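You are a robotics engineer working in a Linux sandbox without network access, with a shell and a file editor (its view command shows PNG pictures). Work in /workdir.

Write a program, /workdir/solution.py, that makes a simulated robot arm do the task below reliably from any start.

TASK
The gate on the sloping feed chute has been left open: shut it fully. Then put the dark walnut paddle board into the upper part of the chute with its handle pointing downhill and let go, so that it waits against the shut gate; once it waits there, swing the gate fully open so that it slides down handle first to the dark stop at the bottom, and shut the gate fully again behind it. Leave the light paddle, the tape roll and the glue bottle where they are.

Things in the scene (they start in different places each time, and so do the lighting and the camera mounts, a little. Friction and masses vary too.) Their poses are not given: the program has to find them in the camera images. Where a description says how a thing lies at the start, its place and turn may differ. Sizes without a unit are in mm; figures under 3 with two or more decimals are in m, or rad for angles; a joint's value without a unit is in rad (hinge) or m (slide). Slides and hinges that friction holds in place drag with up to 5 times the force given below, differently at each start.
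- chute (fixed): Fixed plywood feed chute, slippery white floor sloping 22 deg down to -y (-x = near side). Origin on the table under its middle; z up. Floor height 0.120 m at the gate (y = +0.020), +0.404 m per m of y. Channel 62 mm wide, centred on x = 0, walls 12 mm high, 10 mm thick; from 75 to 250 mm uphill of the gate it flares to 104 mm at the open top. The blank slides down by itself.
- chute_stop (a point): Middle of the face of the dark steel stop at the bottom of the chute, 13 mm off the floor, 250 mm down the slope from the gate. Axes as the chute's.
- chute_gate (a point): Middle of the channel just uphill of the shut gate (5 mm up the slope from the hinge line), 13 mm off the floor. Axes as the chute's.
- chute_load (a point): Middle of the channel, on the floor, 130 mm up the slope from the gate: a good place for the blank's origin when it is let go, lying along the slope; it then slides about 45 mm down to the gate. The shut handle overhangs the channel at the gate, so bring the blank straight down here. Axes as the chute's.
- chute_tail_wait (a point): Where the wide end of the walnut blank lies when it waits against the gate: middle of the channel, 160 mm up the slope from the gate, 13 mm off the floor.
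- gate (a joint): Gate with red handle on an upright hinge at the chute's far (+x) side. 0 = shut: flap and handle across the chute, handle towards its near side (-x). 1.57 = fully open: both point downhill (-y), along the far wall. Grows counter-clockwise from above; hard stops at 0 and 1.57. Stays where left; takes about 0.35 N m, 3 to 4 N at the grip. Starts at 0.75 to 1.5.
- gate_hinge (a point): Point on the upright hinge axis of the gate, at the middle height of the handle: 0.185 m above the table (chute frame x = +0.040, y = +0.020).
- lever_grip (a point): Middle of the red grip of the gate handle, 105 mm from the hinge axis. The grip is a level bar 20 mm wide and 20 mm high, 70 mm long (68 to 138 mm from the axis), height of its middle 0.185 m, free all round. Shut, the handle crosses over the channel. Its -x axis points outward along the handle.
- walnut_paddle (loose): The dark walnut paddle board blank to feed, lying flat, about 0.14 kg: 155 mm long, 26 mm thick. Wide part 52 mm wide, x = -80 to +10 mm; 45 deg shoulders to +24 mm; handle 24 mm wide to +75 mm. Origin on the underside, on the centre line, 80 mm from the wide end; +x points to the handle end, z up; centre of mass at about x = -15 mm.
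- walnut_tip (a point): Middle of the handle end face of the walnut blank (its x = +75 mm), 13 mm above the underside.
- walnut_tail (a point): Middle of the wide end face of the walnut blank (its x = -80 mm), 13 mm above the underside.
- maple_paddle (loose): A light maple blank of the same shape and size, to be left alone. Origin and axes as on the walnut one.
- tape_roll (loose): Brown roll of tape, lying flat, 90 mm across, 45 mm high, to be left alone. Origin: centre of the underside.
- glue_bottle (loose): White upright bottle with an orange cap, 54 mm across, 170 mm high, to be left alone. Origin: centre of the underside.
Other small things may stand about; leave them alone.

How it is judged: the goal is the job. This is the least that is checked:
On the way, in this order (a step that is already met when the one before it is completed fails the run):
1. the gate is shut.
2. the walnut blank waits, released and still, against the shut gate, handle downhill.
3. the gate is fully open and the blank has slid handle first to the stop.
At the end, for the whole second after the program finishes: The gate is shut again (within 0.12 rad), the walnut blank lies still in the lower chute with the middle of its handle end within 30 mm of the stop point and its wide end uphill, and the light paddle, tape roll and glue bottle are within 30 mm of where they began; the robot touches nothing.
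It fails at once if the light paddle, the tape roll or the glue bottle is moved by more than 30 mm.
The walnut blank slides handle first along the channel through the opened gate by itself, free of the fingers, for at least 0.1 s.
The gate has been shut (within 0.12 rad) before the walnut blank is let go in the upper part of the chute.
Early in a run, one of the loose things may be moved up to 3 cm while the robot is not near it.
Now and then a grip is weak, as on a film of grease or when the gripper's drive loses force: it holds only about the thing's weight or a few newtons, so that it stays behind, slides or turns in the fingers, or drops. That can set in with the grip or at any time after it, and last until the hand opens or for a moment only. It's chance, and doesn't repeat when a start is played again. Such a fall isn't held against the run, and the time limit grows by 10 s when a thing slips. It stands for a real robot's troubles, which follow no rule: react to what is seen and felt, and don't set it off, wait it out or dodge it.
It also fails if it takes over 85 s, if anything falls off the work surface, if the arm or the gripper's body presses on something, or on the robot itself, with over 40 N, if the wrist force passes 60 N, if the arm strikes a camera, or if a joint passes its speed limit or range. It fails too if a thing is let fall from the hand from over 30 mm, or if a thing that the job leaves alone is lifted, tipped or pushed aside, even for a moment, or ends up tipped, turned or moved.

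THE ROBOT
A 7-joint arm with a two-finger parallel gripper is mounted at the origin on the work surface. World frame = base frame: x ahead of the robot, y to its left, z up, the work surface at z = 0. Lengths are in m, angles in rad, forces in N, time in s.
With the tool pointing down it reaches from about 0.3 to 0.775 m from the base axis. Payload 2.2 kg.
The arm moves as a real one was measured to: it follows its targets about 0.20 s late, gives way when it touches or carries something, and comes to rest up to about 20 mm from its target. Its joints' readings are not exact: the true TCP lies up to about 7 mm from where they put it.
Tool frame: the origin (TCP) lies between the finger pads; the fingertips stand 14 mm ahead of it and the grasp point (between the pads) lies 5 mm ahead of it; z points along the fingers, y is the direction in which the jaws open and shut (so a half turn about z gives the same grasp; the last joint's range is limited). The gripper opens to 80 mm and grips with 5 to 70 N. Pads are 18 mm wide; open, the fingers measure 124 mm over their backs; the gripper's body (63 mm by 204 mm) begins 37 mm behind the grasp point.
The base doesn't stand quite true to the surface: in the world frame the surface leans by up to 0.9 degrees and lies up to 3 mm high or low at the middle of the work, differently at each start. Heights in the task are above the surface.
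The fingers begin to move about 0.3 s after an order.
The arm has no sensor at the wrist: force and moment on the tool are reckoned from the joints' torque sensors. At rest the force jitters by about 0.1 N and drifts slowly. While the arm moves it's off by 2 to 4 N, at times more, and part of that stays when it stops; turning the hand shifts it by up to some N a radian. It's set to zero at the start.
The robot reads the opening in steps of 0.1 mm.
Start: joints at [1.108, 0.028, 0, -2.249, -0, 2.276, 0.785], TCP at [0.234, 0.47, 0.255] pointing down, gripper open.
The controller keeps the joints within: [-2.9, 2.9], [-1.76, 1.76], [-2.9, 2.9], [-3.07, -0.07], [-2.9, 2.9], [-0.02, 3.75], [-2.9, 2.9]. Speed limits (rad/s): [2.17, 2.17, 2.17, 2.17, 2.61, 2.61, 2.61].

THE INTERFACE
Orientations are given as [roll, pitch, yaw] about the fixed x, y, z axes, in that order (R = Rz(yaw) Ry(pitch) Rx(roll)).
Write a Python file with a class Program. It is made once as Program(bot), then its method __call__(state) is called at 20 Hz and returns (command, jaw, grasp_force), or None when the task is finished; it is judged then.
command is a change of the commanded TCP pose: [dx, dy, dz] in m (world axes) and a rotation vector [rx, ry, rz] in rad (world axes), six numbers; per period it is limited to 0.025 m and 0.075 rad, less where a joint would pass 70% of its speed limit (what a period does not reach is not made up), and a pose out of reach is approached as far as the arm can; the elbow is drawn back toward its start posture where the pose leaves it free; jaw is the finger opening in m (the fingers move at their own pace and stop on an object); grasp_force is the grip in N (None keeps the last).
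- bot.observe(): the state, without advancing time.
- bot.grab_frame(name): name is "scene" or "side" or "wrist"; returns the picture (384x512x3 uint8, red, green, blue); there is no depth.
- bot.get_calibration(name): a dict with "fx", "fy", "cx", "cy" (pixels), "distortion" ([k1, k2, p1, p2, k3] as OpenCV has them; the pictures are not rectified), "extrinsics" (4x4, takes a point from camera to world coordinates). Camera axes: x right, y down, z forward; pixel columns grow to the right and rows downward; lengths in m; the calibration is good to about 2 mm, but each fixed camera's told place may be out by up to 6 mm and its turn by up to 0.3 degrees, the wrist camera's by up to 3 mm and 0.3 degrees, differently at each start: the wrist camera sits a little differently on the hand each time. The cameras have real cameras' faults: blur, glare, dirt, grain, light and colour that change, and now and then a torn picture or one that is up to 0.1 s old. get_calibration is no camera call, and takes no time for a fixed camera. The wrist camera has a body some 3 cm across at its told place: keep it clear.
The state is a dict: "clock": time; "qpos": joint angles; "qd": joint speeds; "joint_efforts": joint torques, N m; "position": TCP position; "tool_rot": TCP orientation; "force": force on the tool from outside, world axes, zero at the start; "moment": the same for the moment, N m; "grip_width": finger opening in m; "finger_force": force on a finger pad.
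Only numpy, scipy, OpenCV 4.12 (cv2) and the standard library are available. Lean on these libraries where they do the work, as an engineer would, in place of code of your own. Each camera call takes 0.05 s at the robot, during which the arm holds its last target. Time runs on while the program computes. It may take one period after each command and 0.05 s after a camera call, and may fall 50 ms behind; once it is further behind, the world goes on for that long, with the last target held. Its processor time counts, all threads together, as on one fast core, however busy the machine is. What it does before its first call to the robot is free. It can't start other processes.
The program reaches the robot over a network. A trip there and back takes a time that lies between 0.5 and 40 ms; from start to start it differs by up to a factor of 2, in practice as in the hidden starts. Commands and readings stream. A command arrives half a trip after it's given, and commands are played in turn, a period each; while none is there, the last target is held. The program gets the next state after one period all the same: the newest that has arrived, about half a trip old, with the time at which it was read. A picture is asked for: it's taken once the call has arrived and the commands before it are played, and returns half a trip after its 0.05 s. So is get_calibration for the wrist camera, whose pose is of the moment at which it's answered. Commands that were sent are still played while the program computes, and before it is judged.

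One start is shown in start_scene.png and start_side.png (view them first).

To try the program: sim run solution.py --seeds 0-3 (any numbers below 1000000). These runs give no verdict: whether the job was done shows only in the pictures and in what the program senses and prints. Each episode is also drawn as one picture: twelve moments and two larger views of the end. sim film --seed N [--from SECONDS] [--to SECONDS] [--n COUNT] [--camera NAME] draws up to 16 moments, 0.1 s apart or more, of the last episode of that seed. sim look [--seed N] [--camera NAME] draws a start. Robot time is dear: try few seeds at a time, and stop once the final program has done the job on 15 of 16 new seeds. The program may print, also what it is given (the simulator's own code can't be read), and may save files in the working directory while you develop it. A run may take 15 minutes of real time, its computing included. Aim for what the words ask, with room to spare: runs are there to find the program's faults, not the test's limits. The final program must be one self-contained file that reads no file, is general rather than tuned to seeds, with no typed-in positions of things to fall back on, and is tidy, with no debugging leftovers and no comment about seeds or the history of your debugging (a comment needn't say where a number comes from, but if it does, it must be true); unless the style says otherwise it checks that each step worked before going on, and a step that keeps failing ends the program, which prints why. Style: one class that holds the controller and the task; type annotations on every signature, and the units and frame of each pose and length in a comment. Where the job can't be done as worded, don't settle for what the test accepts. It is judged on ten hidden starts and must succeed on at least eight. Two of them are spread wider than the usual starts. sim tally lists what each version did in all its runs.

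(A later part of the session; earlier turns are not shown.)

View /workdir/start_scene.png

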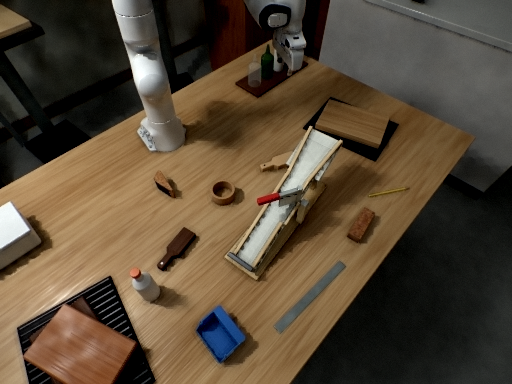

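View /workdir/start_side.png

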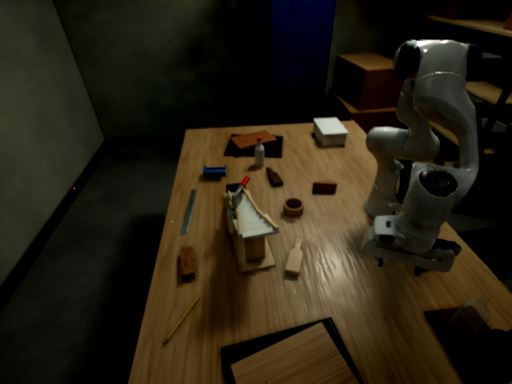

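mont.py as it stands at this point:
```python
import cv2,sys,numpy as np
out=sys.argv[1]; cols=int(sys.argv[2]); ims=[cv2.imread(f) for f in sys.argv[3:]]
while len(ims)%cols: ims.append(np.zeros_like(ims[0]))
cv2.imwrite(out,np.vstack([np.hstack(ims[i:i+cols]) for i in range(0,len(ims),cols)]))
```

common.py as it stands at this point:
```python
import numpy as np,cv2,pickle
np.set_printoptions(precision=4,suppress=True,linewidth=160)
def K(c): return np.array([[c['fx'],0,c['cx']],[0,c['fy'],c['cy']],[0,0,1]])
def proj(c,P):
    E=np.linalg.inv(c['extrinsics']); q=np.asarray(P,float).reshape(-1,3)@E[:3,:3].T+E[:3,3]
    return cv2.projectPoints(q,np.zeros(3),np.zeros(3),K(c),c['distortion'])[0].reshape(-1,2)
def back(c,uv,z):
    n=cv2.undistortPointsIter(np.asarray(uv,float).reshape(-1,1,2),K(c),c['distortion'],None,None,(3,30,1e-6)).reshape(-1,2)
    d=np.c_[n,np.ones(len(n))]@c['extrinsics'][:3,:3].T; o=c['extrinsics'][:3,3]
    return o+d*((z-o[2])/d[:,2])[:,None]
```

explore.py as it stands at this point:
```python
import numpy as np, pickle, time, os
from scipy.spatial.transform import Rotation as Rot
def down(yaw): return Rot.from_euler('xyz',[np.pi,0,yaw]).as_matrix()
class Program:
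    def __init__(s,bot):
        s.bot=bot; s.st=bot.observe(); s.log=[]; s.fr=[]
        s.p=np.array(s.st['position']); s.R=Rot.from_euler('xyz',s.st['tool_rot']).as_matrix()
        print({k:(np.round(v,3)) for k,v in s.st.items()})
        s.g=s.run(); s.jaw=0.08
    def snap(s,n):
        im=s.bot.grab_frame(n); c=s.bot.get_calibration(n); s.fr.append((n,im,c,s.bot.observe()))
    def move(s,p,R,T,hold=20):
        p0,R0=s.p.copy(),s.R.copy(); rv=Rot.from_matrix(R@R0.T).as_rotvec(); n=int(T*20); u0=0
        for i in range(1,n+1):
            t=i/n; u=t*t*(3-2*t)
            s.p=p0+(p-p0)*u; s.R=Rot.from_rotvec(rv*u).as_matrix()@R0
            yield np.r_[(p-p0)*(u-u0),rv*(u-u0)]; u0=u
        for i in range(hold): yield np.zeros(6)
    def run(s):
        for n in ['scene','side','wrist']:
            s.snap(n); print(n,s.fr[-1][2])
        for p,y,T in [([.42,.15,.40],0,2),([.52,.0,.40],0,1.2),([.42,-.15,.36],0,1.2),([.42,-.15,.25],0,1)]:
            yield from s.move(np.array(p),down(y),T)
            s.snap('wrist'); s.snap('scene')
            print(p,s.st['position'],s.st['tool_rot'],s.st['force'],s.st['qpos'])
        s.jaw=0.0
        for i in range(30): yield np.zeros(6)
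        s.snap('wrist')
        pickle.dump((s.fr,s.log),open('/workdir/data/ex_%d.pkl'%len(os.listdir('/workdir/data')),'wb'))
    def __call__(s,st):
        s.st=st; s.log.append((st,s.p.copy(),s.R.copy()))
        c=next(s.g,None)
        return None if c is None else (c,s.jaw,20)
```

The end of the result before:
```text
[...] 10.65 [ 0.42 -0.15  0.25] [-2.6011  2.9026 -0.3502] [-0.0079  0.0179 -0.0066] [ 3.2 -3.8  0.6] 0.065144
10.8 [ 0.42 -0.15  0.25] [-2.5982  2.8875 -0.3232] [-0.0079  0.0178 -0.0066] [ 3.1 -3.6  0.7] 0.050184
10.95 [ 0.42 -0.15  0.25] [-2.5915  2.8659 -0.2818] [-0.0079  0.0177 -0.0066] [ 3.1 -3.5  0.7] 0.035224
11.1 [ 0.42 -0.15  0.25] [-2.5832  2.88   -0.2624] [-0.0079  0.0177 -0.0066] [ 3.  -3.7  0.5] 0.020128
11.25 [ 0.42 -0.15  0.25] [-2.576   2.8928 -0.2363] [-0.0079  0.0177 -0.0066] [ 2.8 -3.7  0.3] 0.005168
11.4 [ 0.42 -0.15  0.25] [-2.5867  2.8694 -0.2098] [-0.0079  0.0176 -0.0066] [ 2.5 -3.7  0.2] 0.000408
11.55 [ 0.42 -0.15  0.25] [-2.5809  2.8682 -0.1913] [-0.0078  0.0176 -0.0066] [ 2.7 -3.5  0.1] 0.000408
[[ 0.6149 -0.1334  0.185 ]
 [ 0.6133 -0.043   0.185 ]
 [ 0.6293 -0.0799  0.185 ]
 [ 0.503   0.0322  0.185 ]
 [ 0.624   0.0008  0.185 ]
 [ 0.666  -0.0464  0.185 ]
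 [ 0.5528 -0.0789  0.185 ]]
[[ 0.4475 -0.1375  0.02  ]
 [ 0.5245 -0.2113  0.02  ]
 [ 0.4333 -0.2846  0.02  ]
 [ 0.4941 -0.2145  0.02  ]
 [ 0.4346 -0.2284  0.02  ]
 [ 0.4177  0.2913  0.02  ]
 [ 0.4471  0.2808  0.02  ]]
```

```bash
cd /workdir; python3 - <<'E'
s=open('explore.py').read()
s=s.replace("def down(yaw): return Rot.from_euler('xyz',[np.pi,0,yaw]).as_matrix()","def down(yaw,t=0): return Rot.from_euler('xyz',[np.pi,-t,yaw]).as_matrix()")
a=s.index("        for n in ['scene'"); b=s.index("        pickle.dump")
s=s[:a]+'''        for n in ['scene','side','wrist']: s.snap(n)
        for p,y,t,T in [([.50,0,.42],0,.37,1.8),([.56,.03,.30],0,.25,1.0)]:
            yield from s.move(np.array(p),down(y,t),T,8)
            s.snap('wrist'); s.snap('wrist'); s.snap('scene'); s.snap('side')
'''+s[b:]
s=s.replace("        print({k:(np.round(v,3)) for k,v in s.st.items()})\n","")
open('explore.py','w').write(s)
E
sim run explore.py --seeds 1-6; ls data
for s in $(seq 6 29); do sim look --seed $s --camera scene; done >/dev/null; python3 mont.py m2.png 4 pics/look_{19..30}.png;python3 mont.py m3.png 4 pics/look_{31..42}.png
python3 -c "
from common import *
ims=[]
for i in range(1,7):
    fr,_=pickle.load(open(f'data/ex_{i}.pkl','rb'))
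    ims+= [fr[3][1],fr[7][1]]
cv2.imwrite('m1.png',np.vstack([np.hstack(ims[i:i+4]) for i in (0,4,8)])[...,::-1])
"
```

View /workdir/m1.png

View /workdir/m2.png

View /workdir/m3.png

```text
seed 1: ran (5.71 s)
  peaks (forces smoothed over 0.04 s; joint_speed as a share of its limit): {'wrist_N': 1.47, 'joint_speed': 0.33}
seed 2: ran (5.75 s)
  peaks (forces smoothed over 0.04 s; joint_speed as a share of its limit): {'wrist_N': 1.47, 'joint_speed': 0.33}
seed 3: ran (5.76 s)
  peaks (forces smoothed over 0.04 s; joint_speed as a share of its limit): {'wrist_N': 1.45, 'joint_speed': 0.33}
seed 4: ran (5.71 s)
  peaks (forces smoothed over 0.04 s; joint_speed as a share of its limit): {'wrist_N': 1.47, 'joint_speed': 0.33}
seed 5: ran (5.72 s)
  peaks (forces smoothed over 0.04 s; joint_speed as a share of its limit): {'wrist_N': 1.46, 'joint_speed': 0.33}
seed 6: ran (5.66 s)
  peaks (forces smoothed over 0.04 s; joint_speed as a share of its limit): {'wrist_N': 1.48, 'joint_speed': 0.33}
seed 1 drawn, picture: /workdir/pics/film_7_1.png
seed 2 drawn, picture: /workdir/pics/film_7_2.png
seed 3 drawn, picture: /workdir/pics/film_7_3.png
seed 4 drawn, picture: /workdir/pics/film_7_4.png
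seed 5 drawn, picture: /workdir/pics/film_7_5.png
seed 6 drawn, picture: /workdir/pics/film_7_6.png
6 run
ex_0.pkl
ex_1.pkl
ex_2.pkl
ex_3.pkl
ex_4.pkl
ex_5.pkl
ex_6.pkl
```

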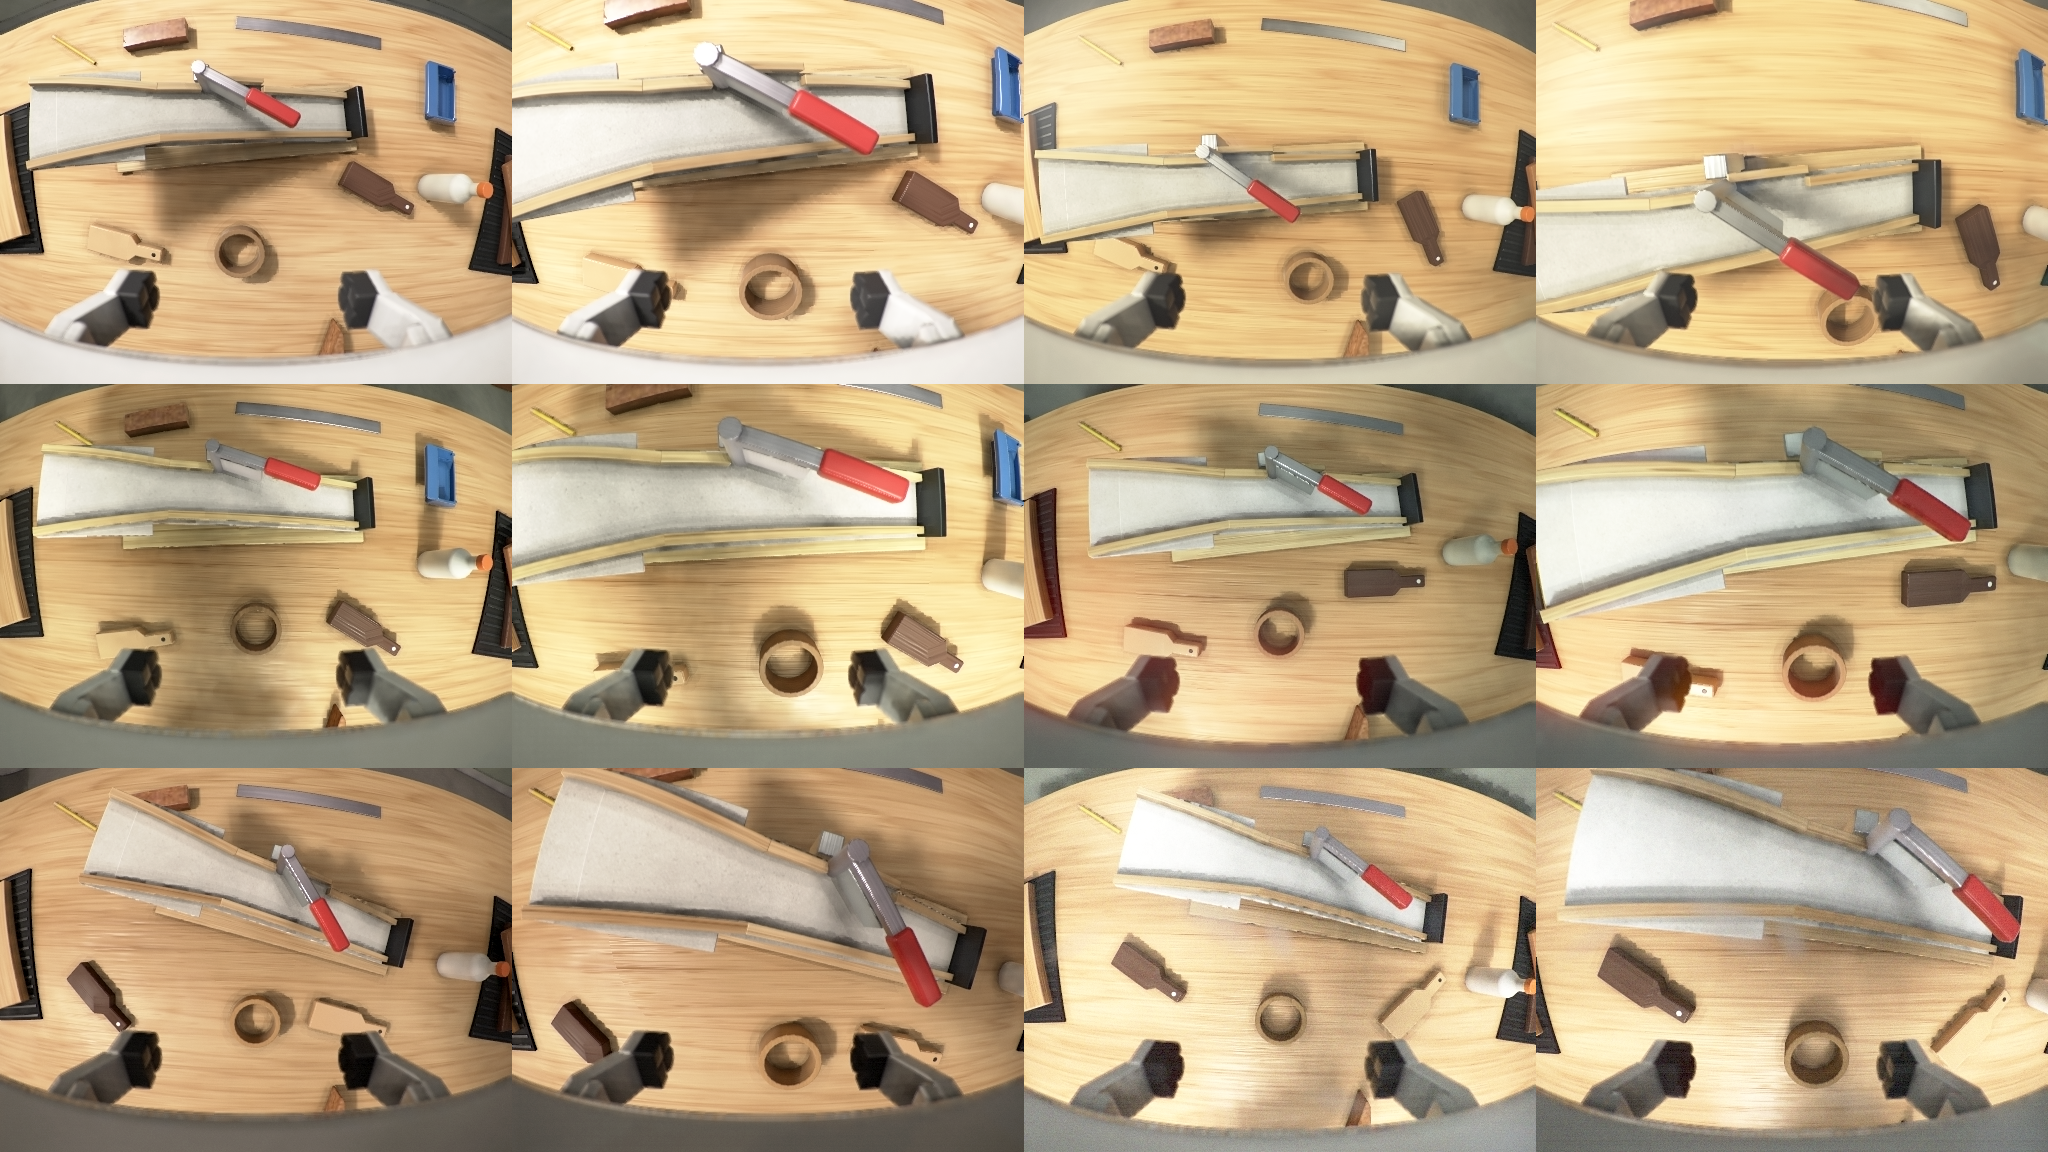

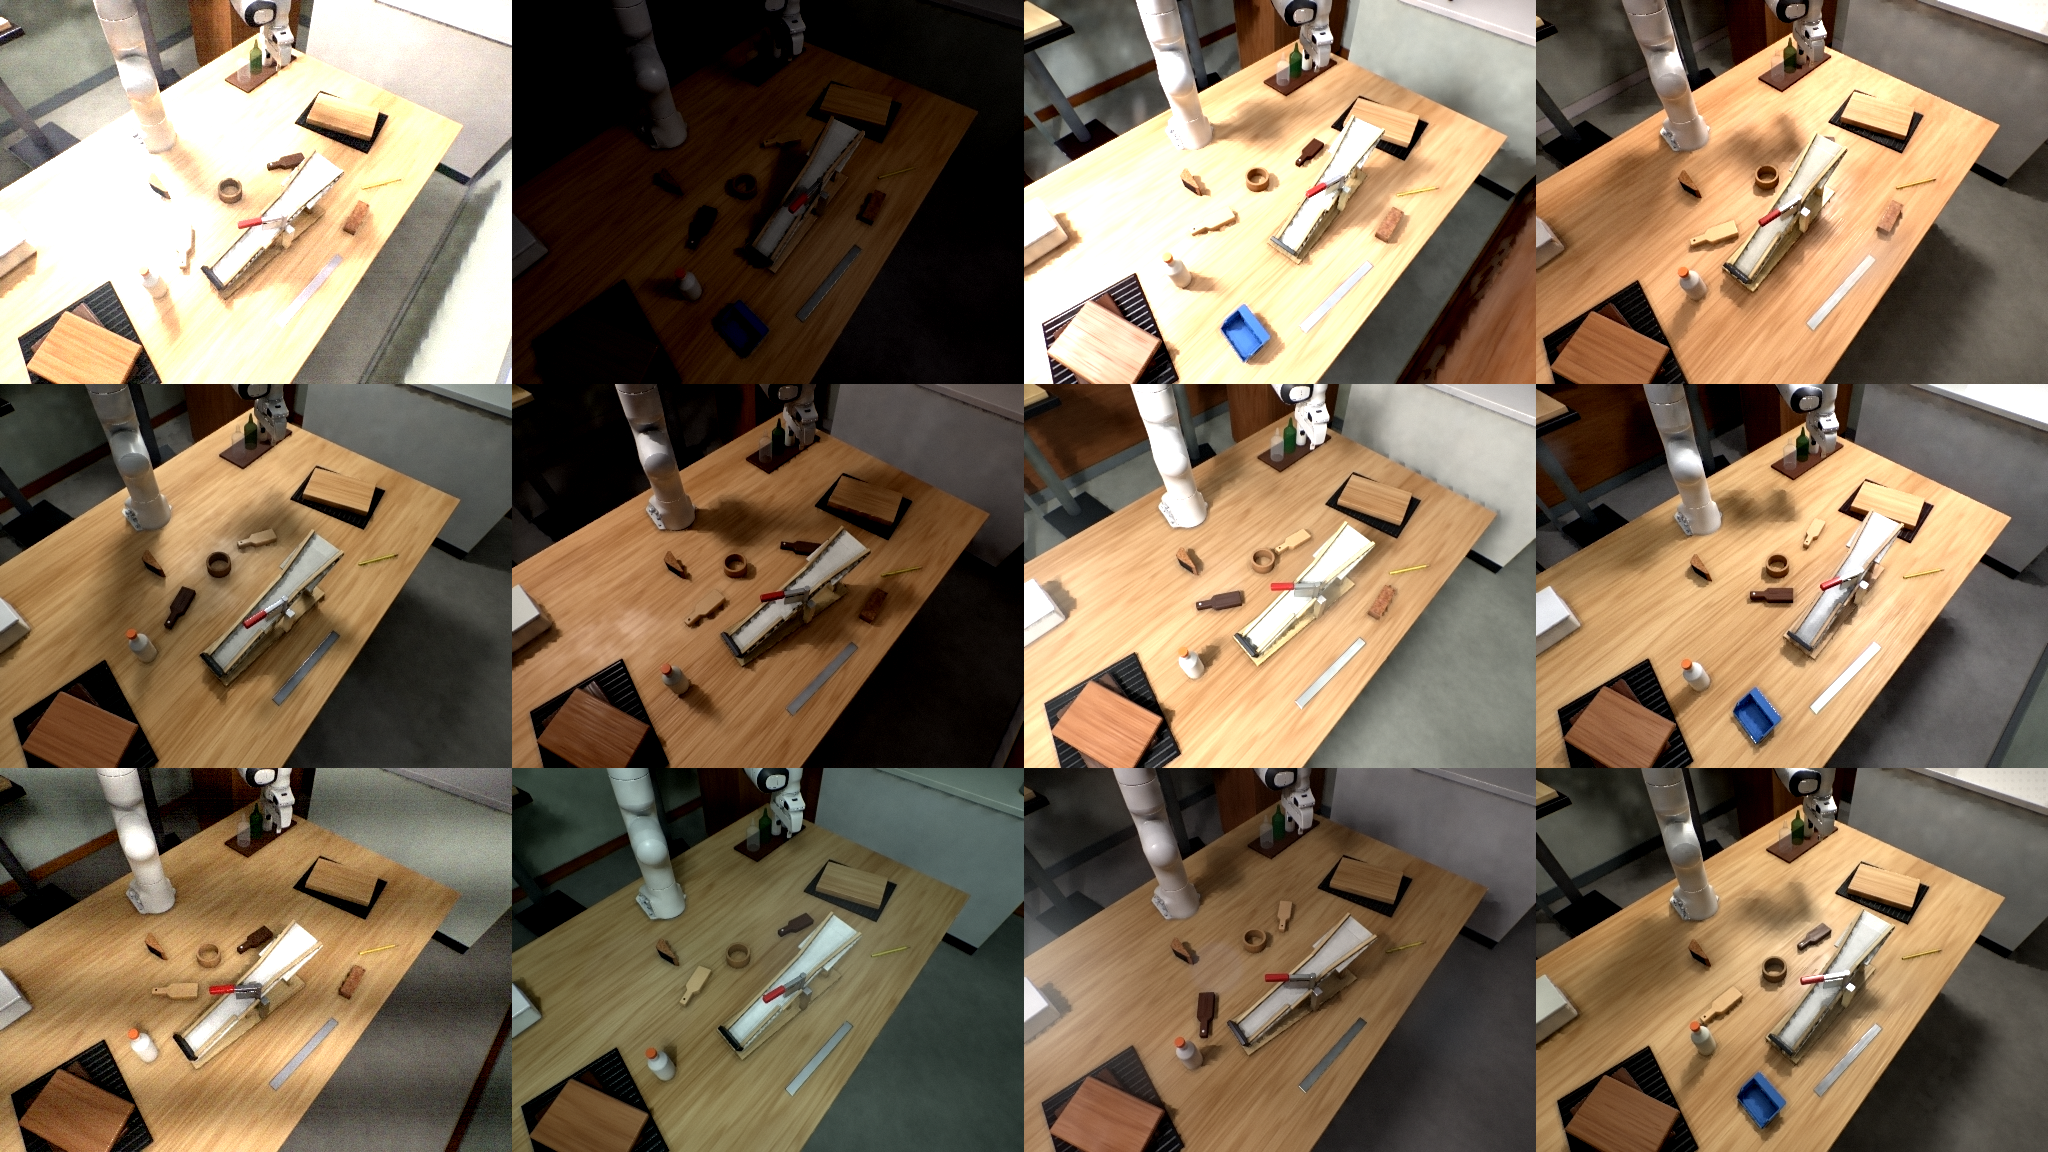

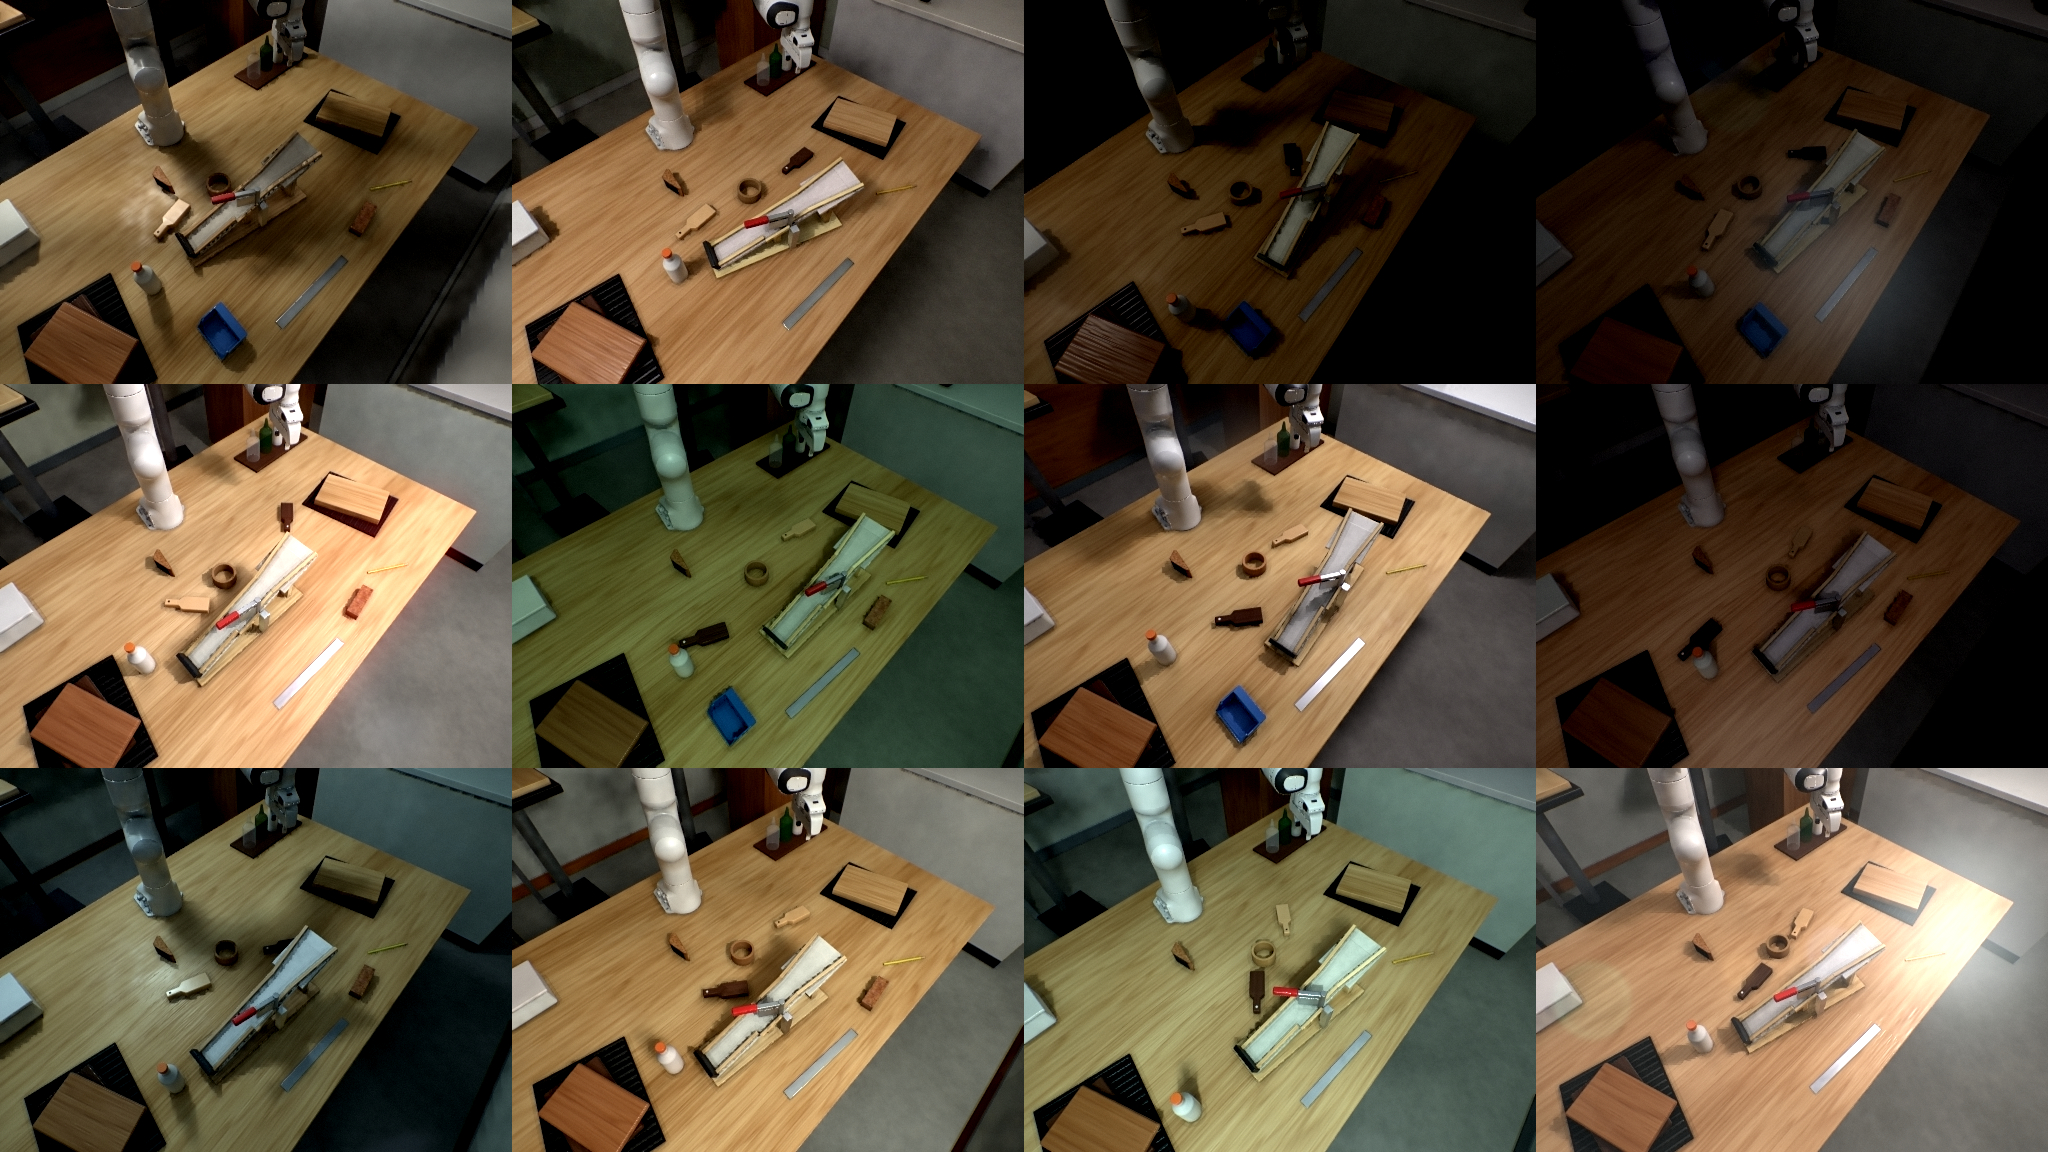

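```bash
cd /workdir; for s in 6 7 8 11 18 20 21 23 25 29 30 31 32 33 34 35; do sim look --seed $s --camera wrist; done >/dev/null; python3 mont.py m2.png 4 pics/look_{43..58}.png
cat > rect.py <<'E'
from common import *
ims=[]
for i in (1,2,5):
    fr,_=pickle.load(open(f'data/ex_{i}.pkl','rb'))
    ims+= [cv2.resize(fr[7][1],None,fx=2,fy=2,interpolation=cv2.INTER_CUBIC)]
fr,_=pickle.load(open(f'data/ex_2.pkl','rb'))
ims+=[cv2.resize(fr[0][1][90:260,170:397],(1024,768),interpolation=cv2.INTER_CUBIC)]
cv2.imwrite('m1.png',np.vstack([np.hstack(ims[i:i+2]) for i in (0,2)])[...,::-1])
E
python3 rect.py
```

View /workdir/m2.png

View /workdir/m1.png

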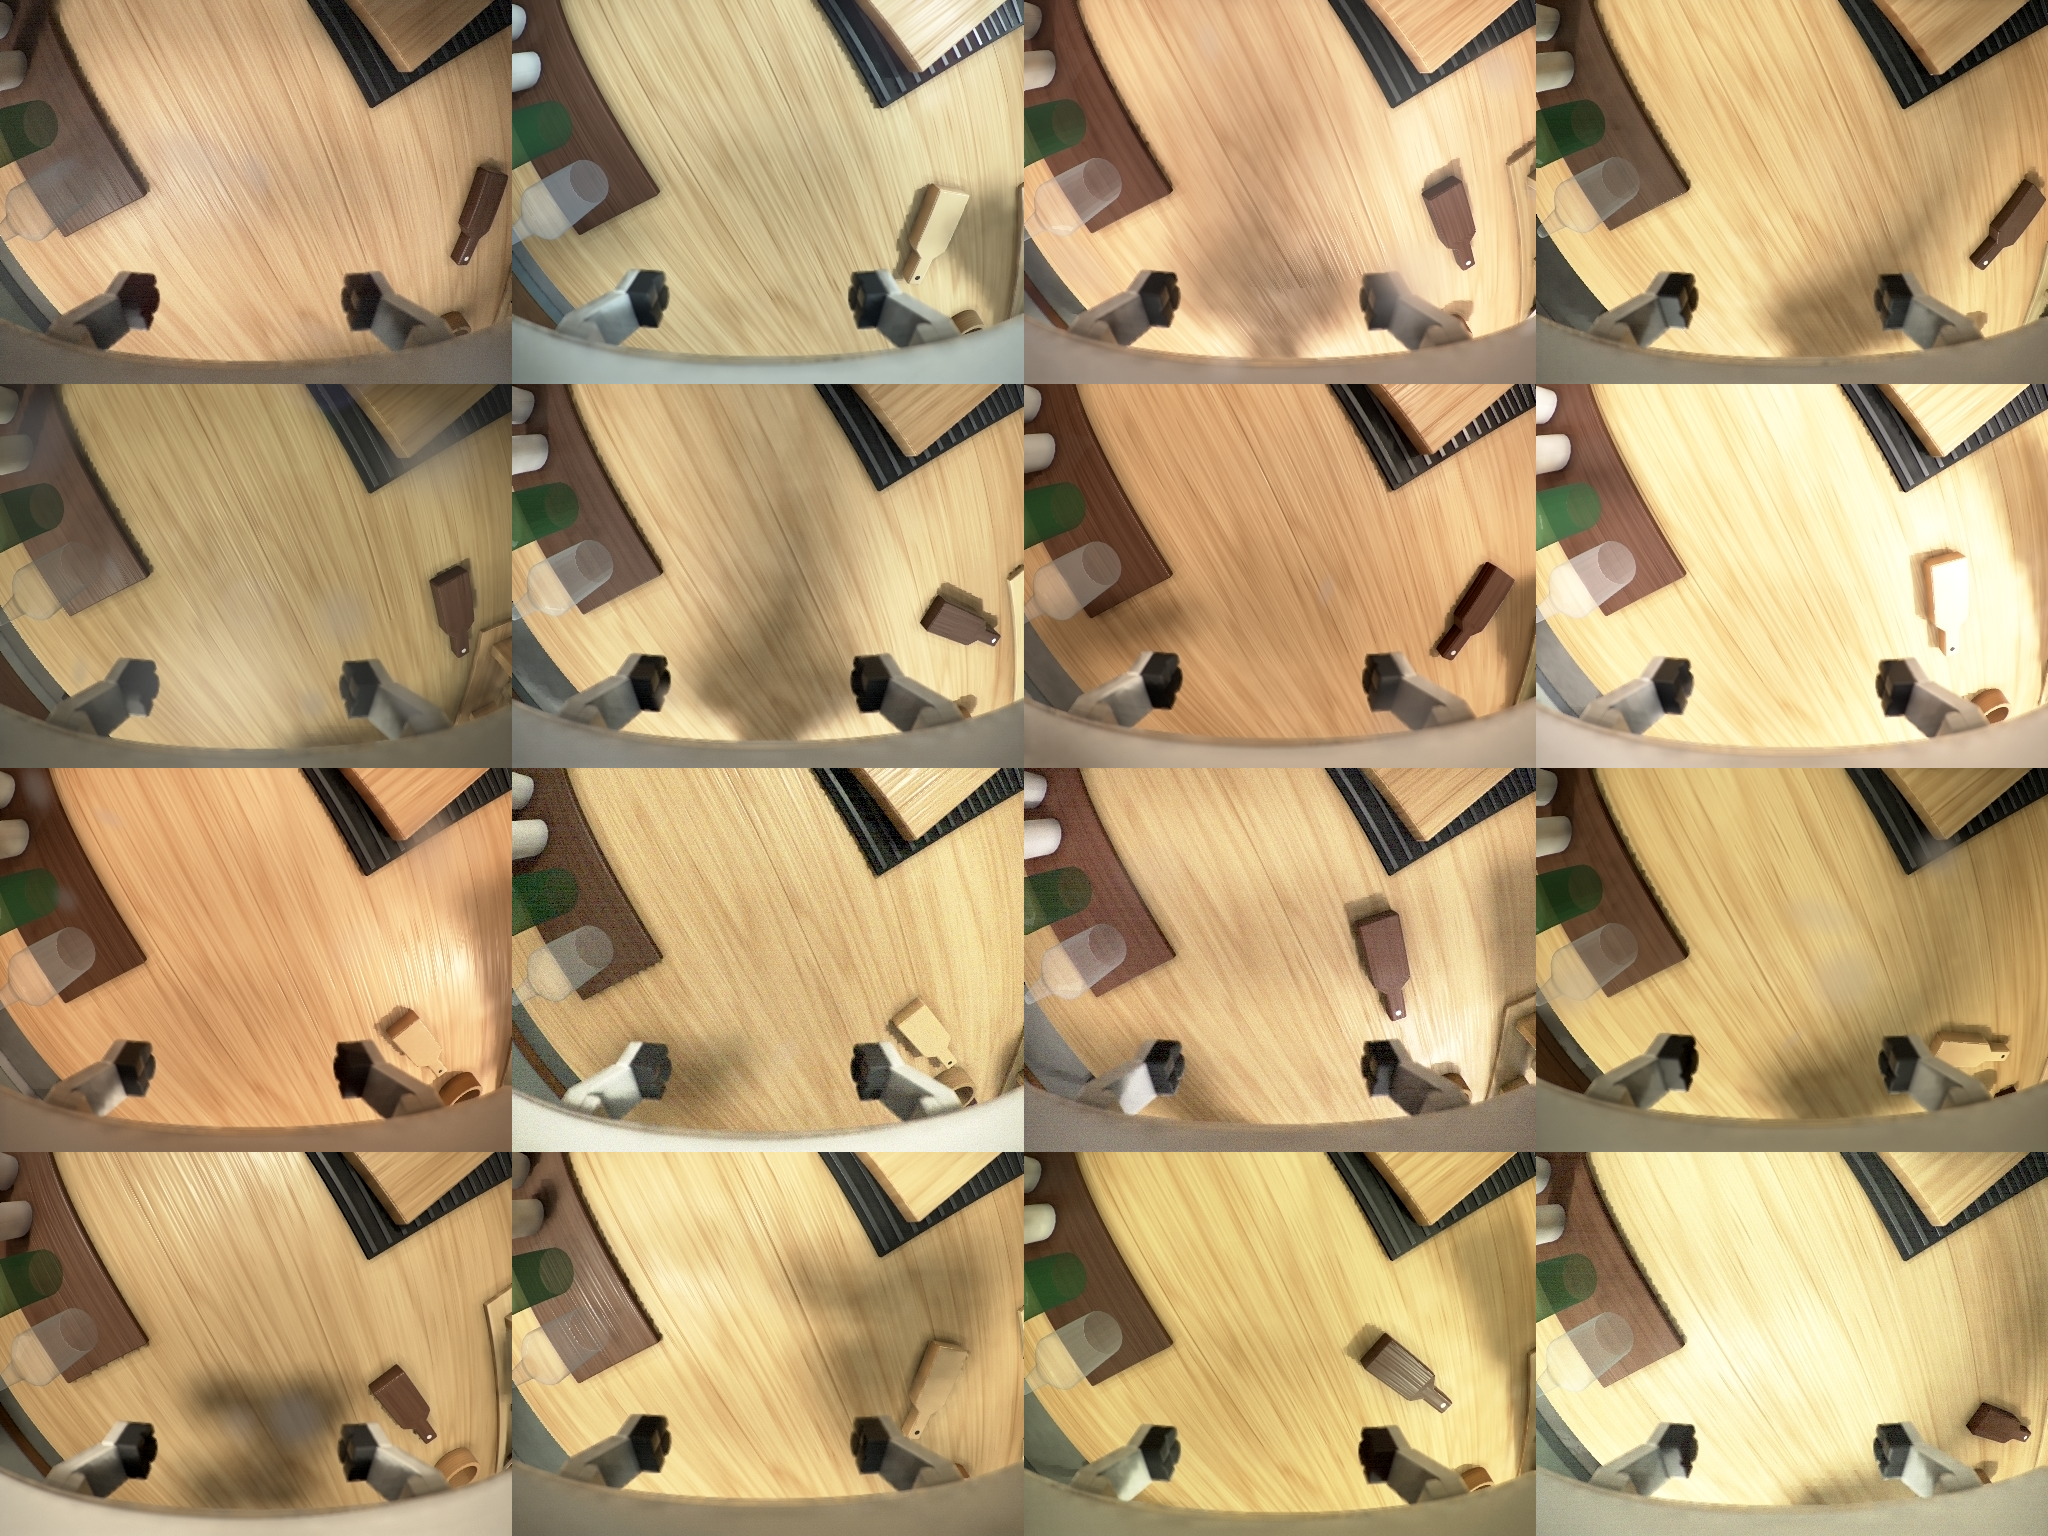

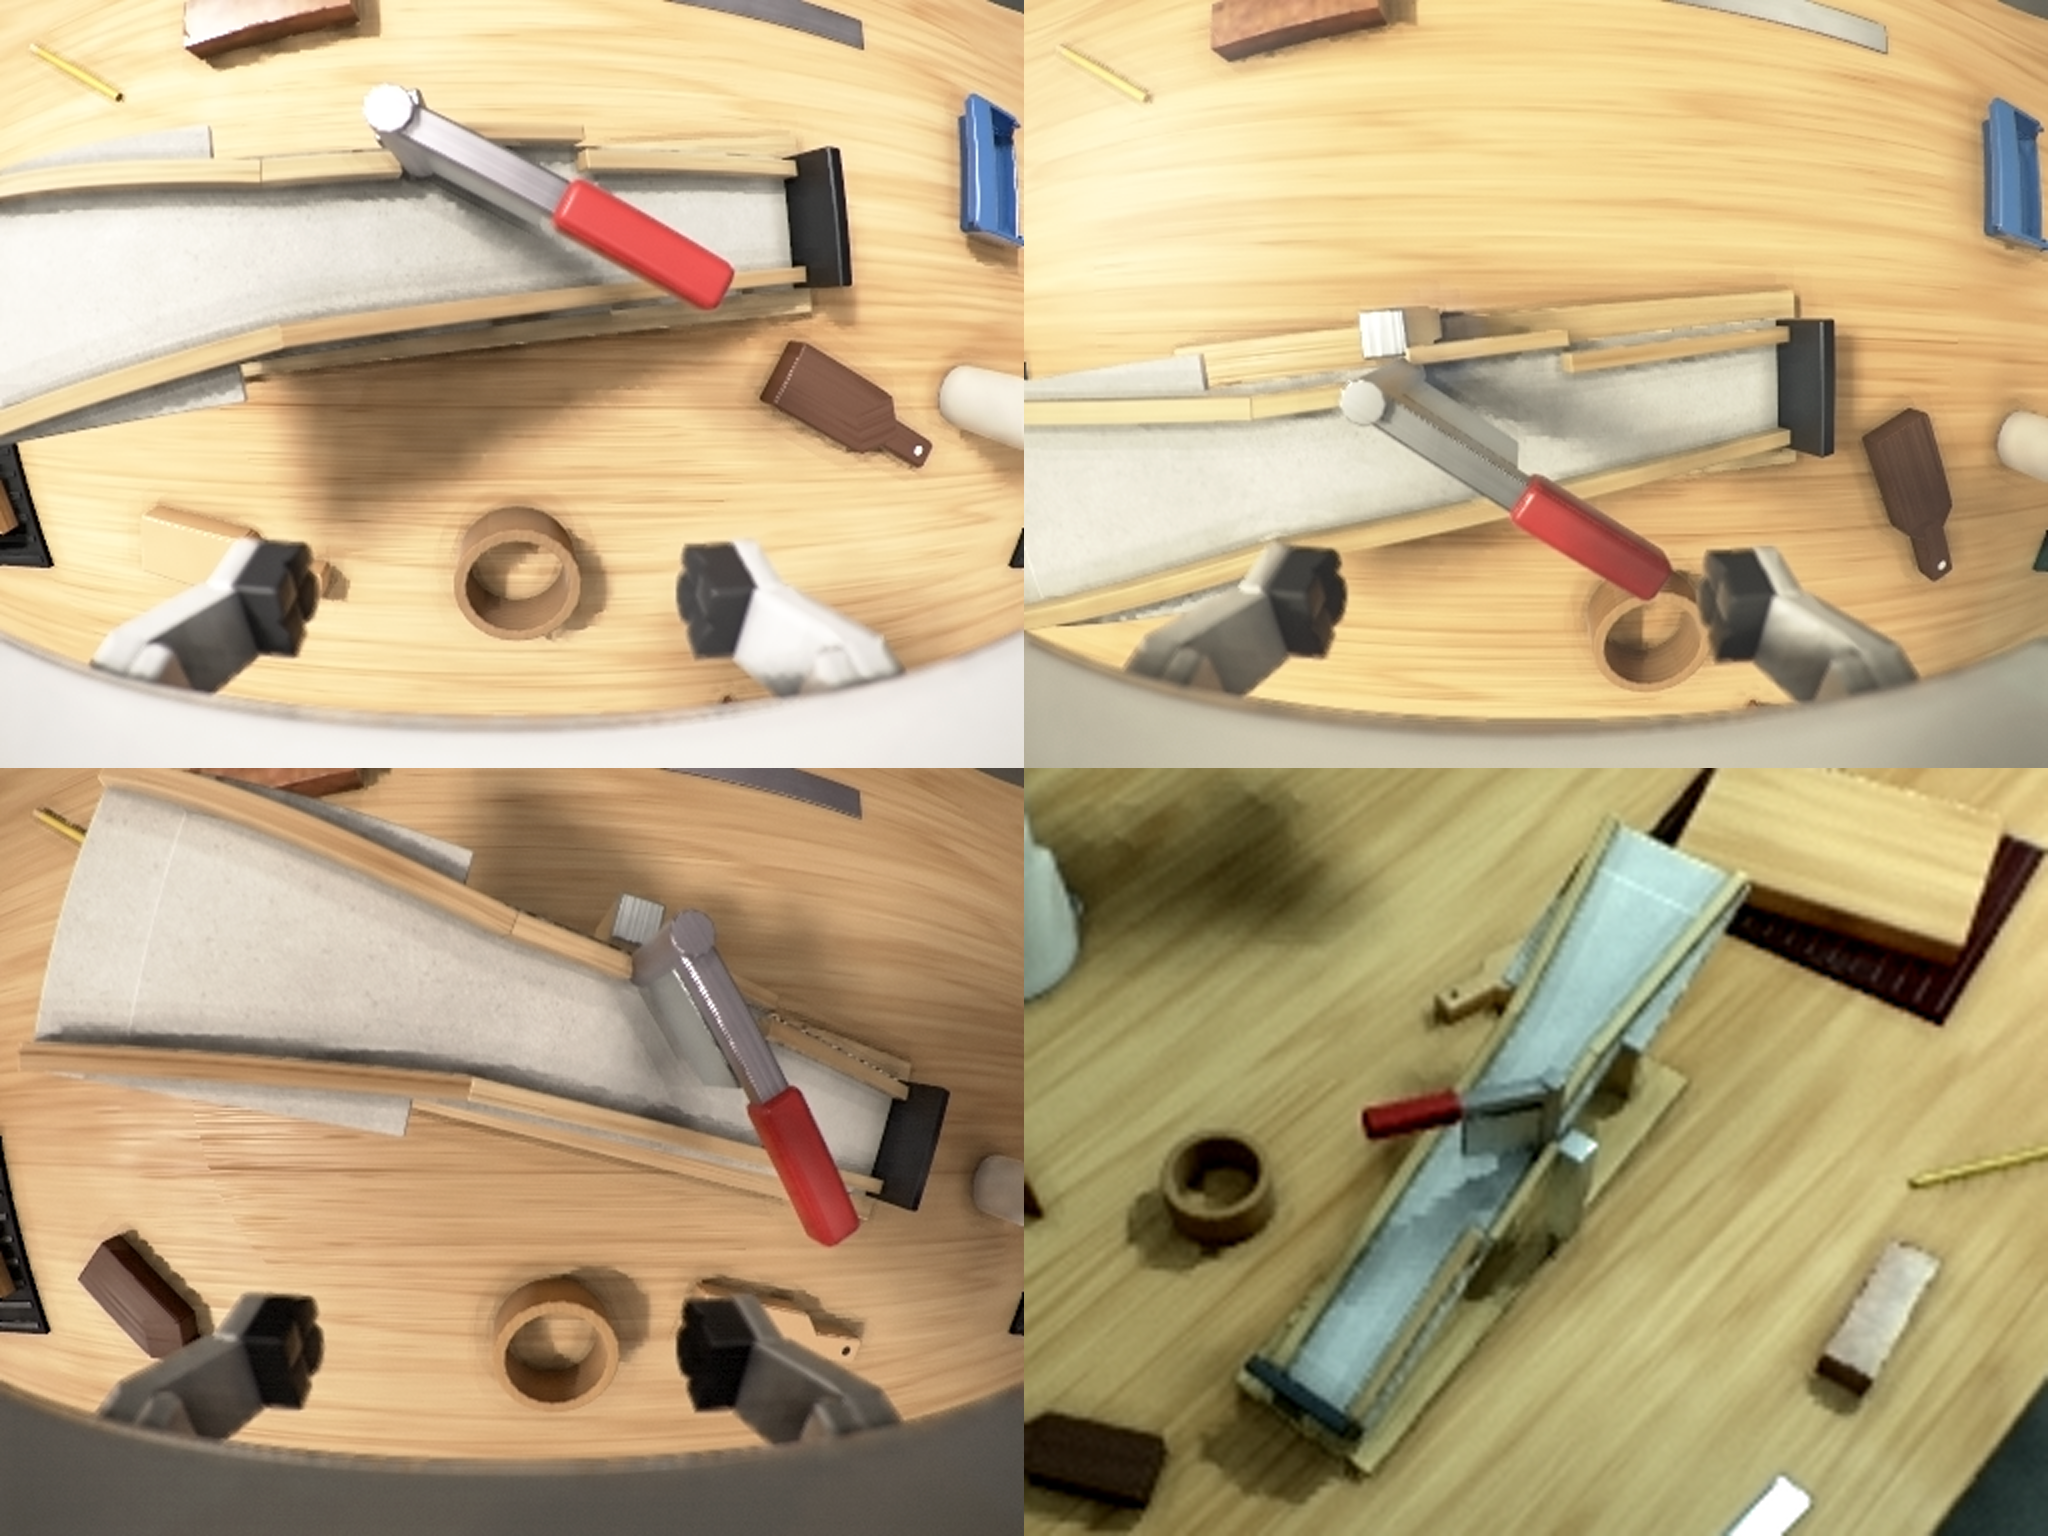

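```bash
cd /workdir; cat > feat.py <<'E'
from common import *
rows=[]
for i,k in ((0,5),(1,3),(4,3),(6,3)):
    fr,_=pickle.load(open(f'data/ex_{i}.pkl','rb'))
    im=cv2.GaussianBlur(fr[k][1].astype(np.float32),(0,0),0.8); r,g,b=cv2.split(im)
    red=(r-g-np.maximum(g-b,0))/(r+g+b+150)
    L=np.log(im+12); lr,lg,lb=cv2.split(L)
    yel=(lr+lg)/2-lb
    wal=(lr-lg)-(lg-lb)-0.6*(lg-np.median(lg))
    f=lambda a,lo,hi: cv2.cvtColor(np.clip((a-lo)/(hi-lo)*255,0,255).astype(np.uint8),cv2.COLOR_GRAY2RGB)
    rows.append(np.hstack([fr[k][1],f(red,0,.4),f(yel,-.1,.7),f(wal,-.4,1)]))
cv2.imwrite('m1.png',np.vstack(rows)[...,::-1])
E
python3 feat.py
```

View /workdir/m1.png

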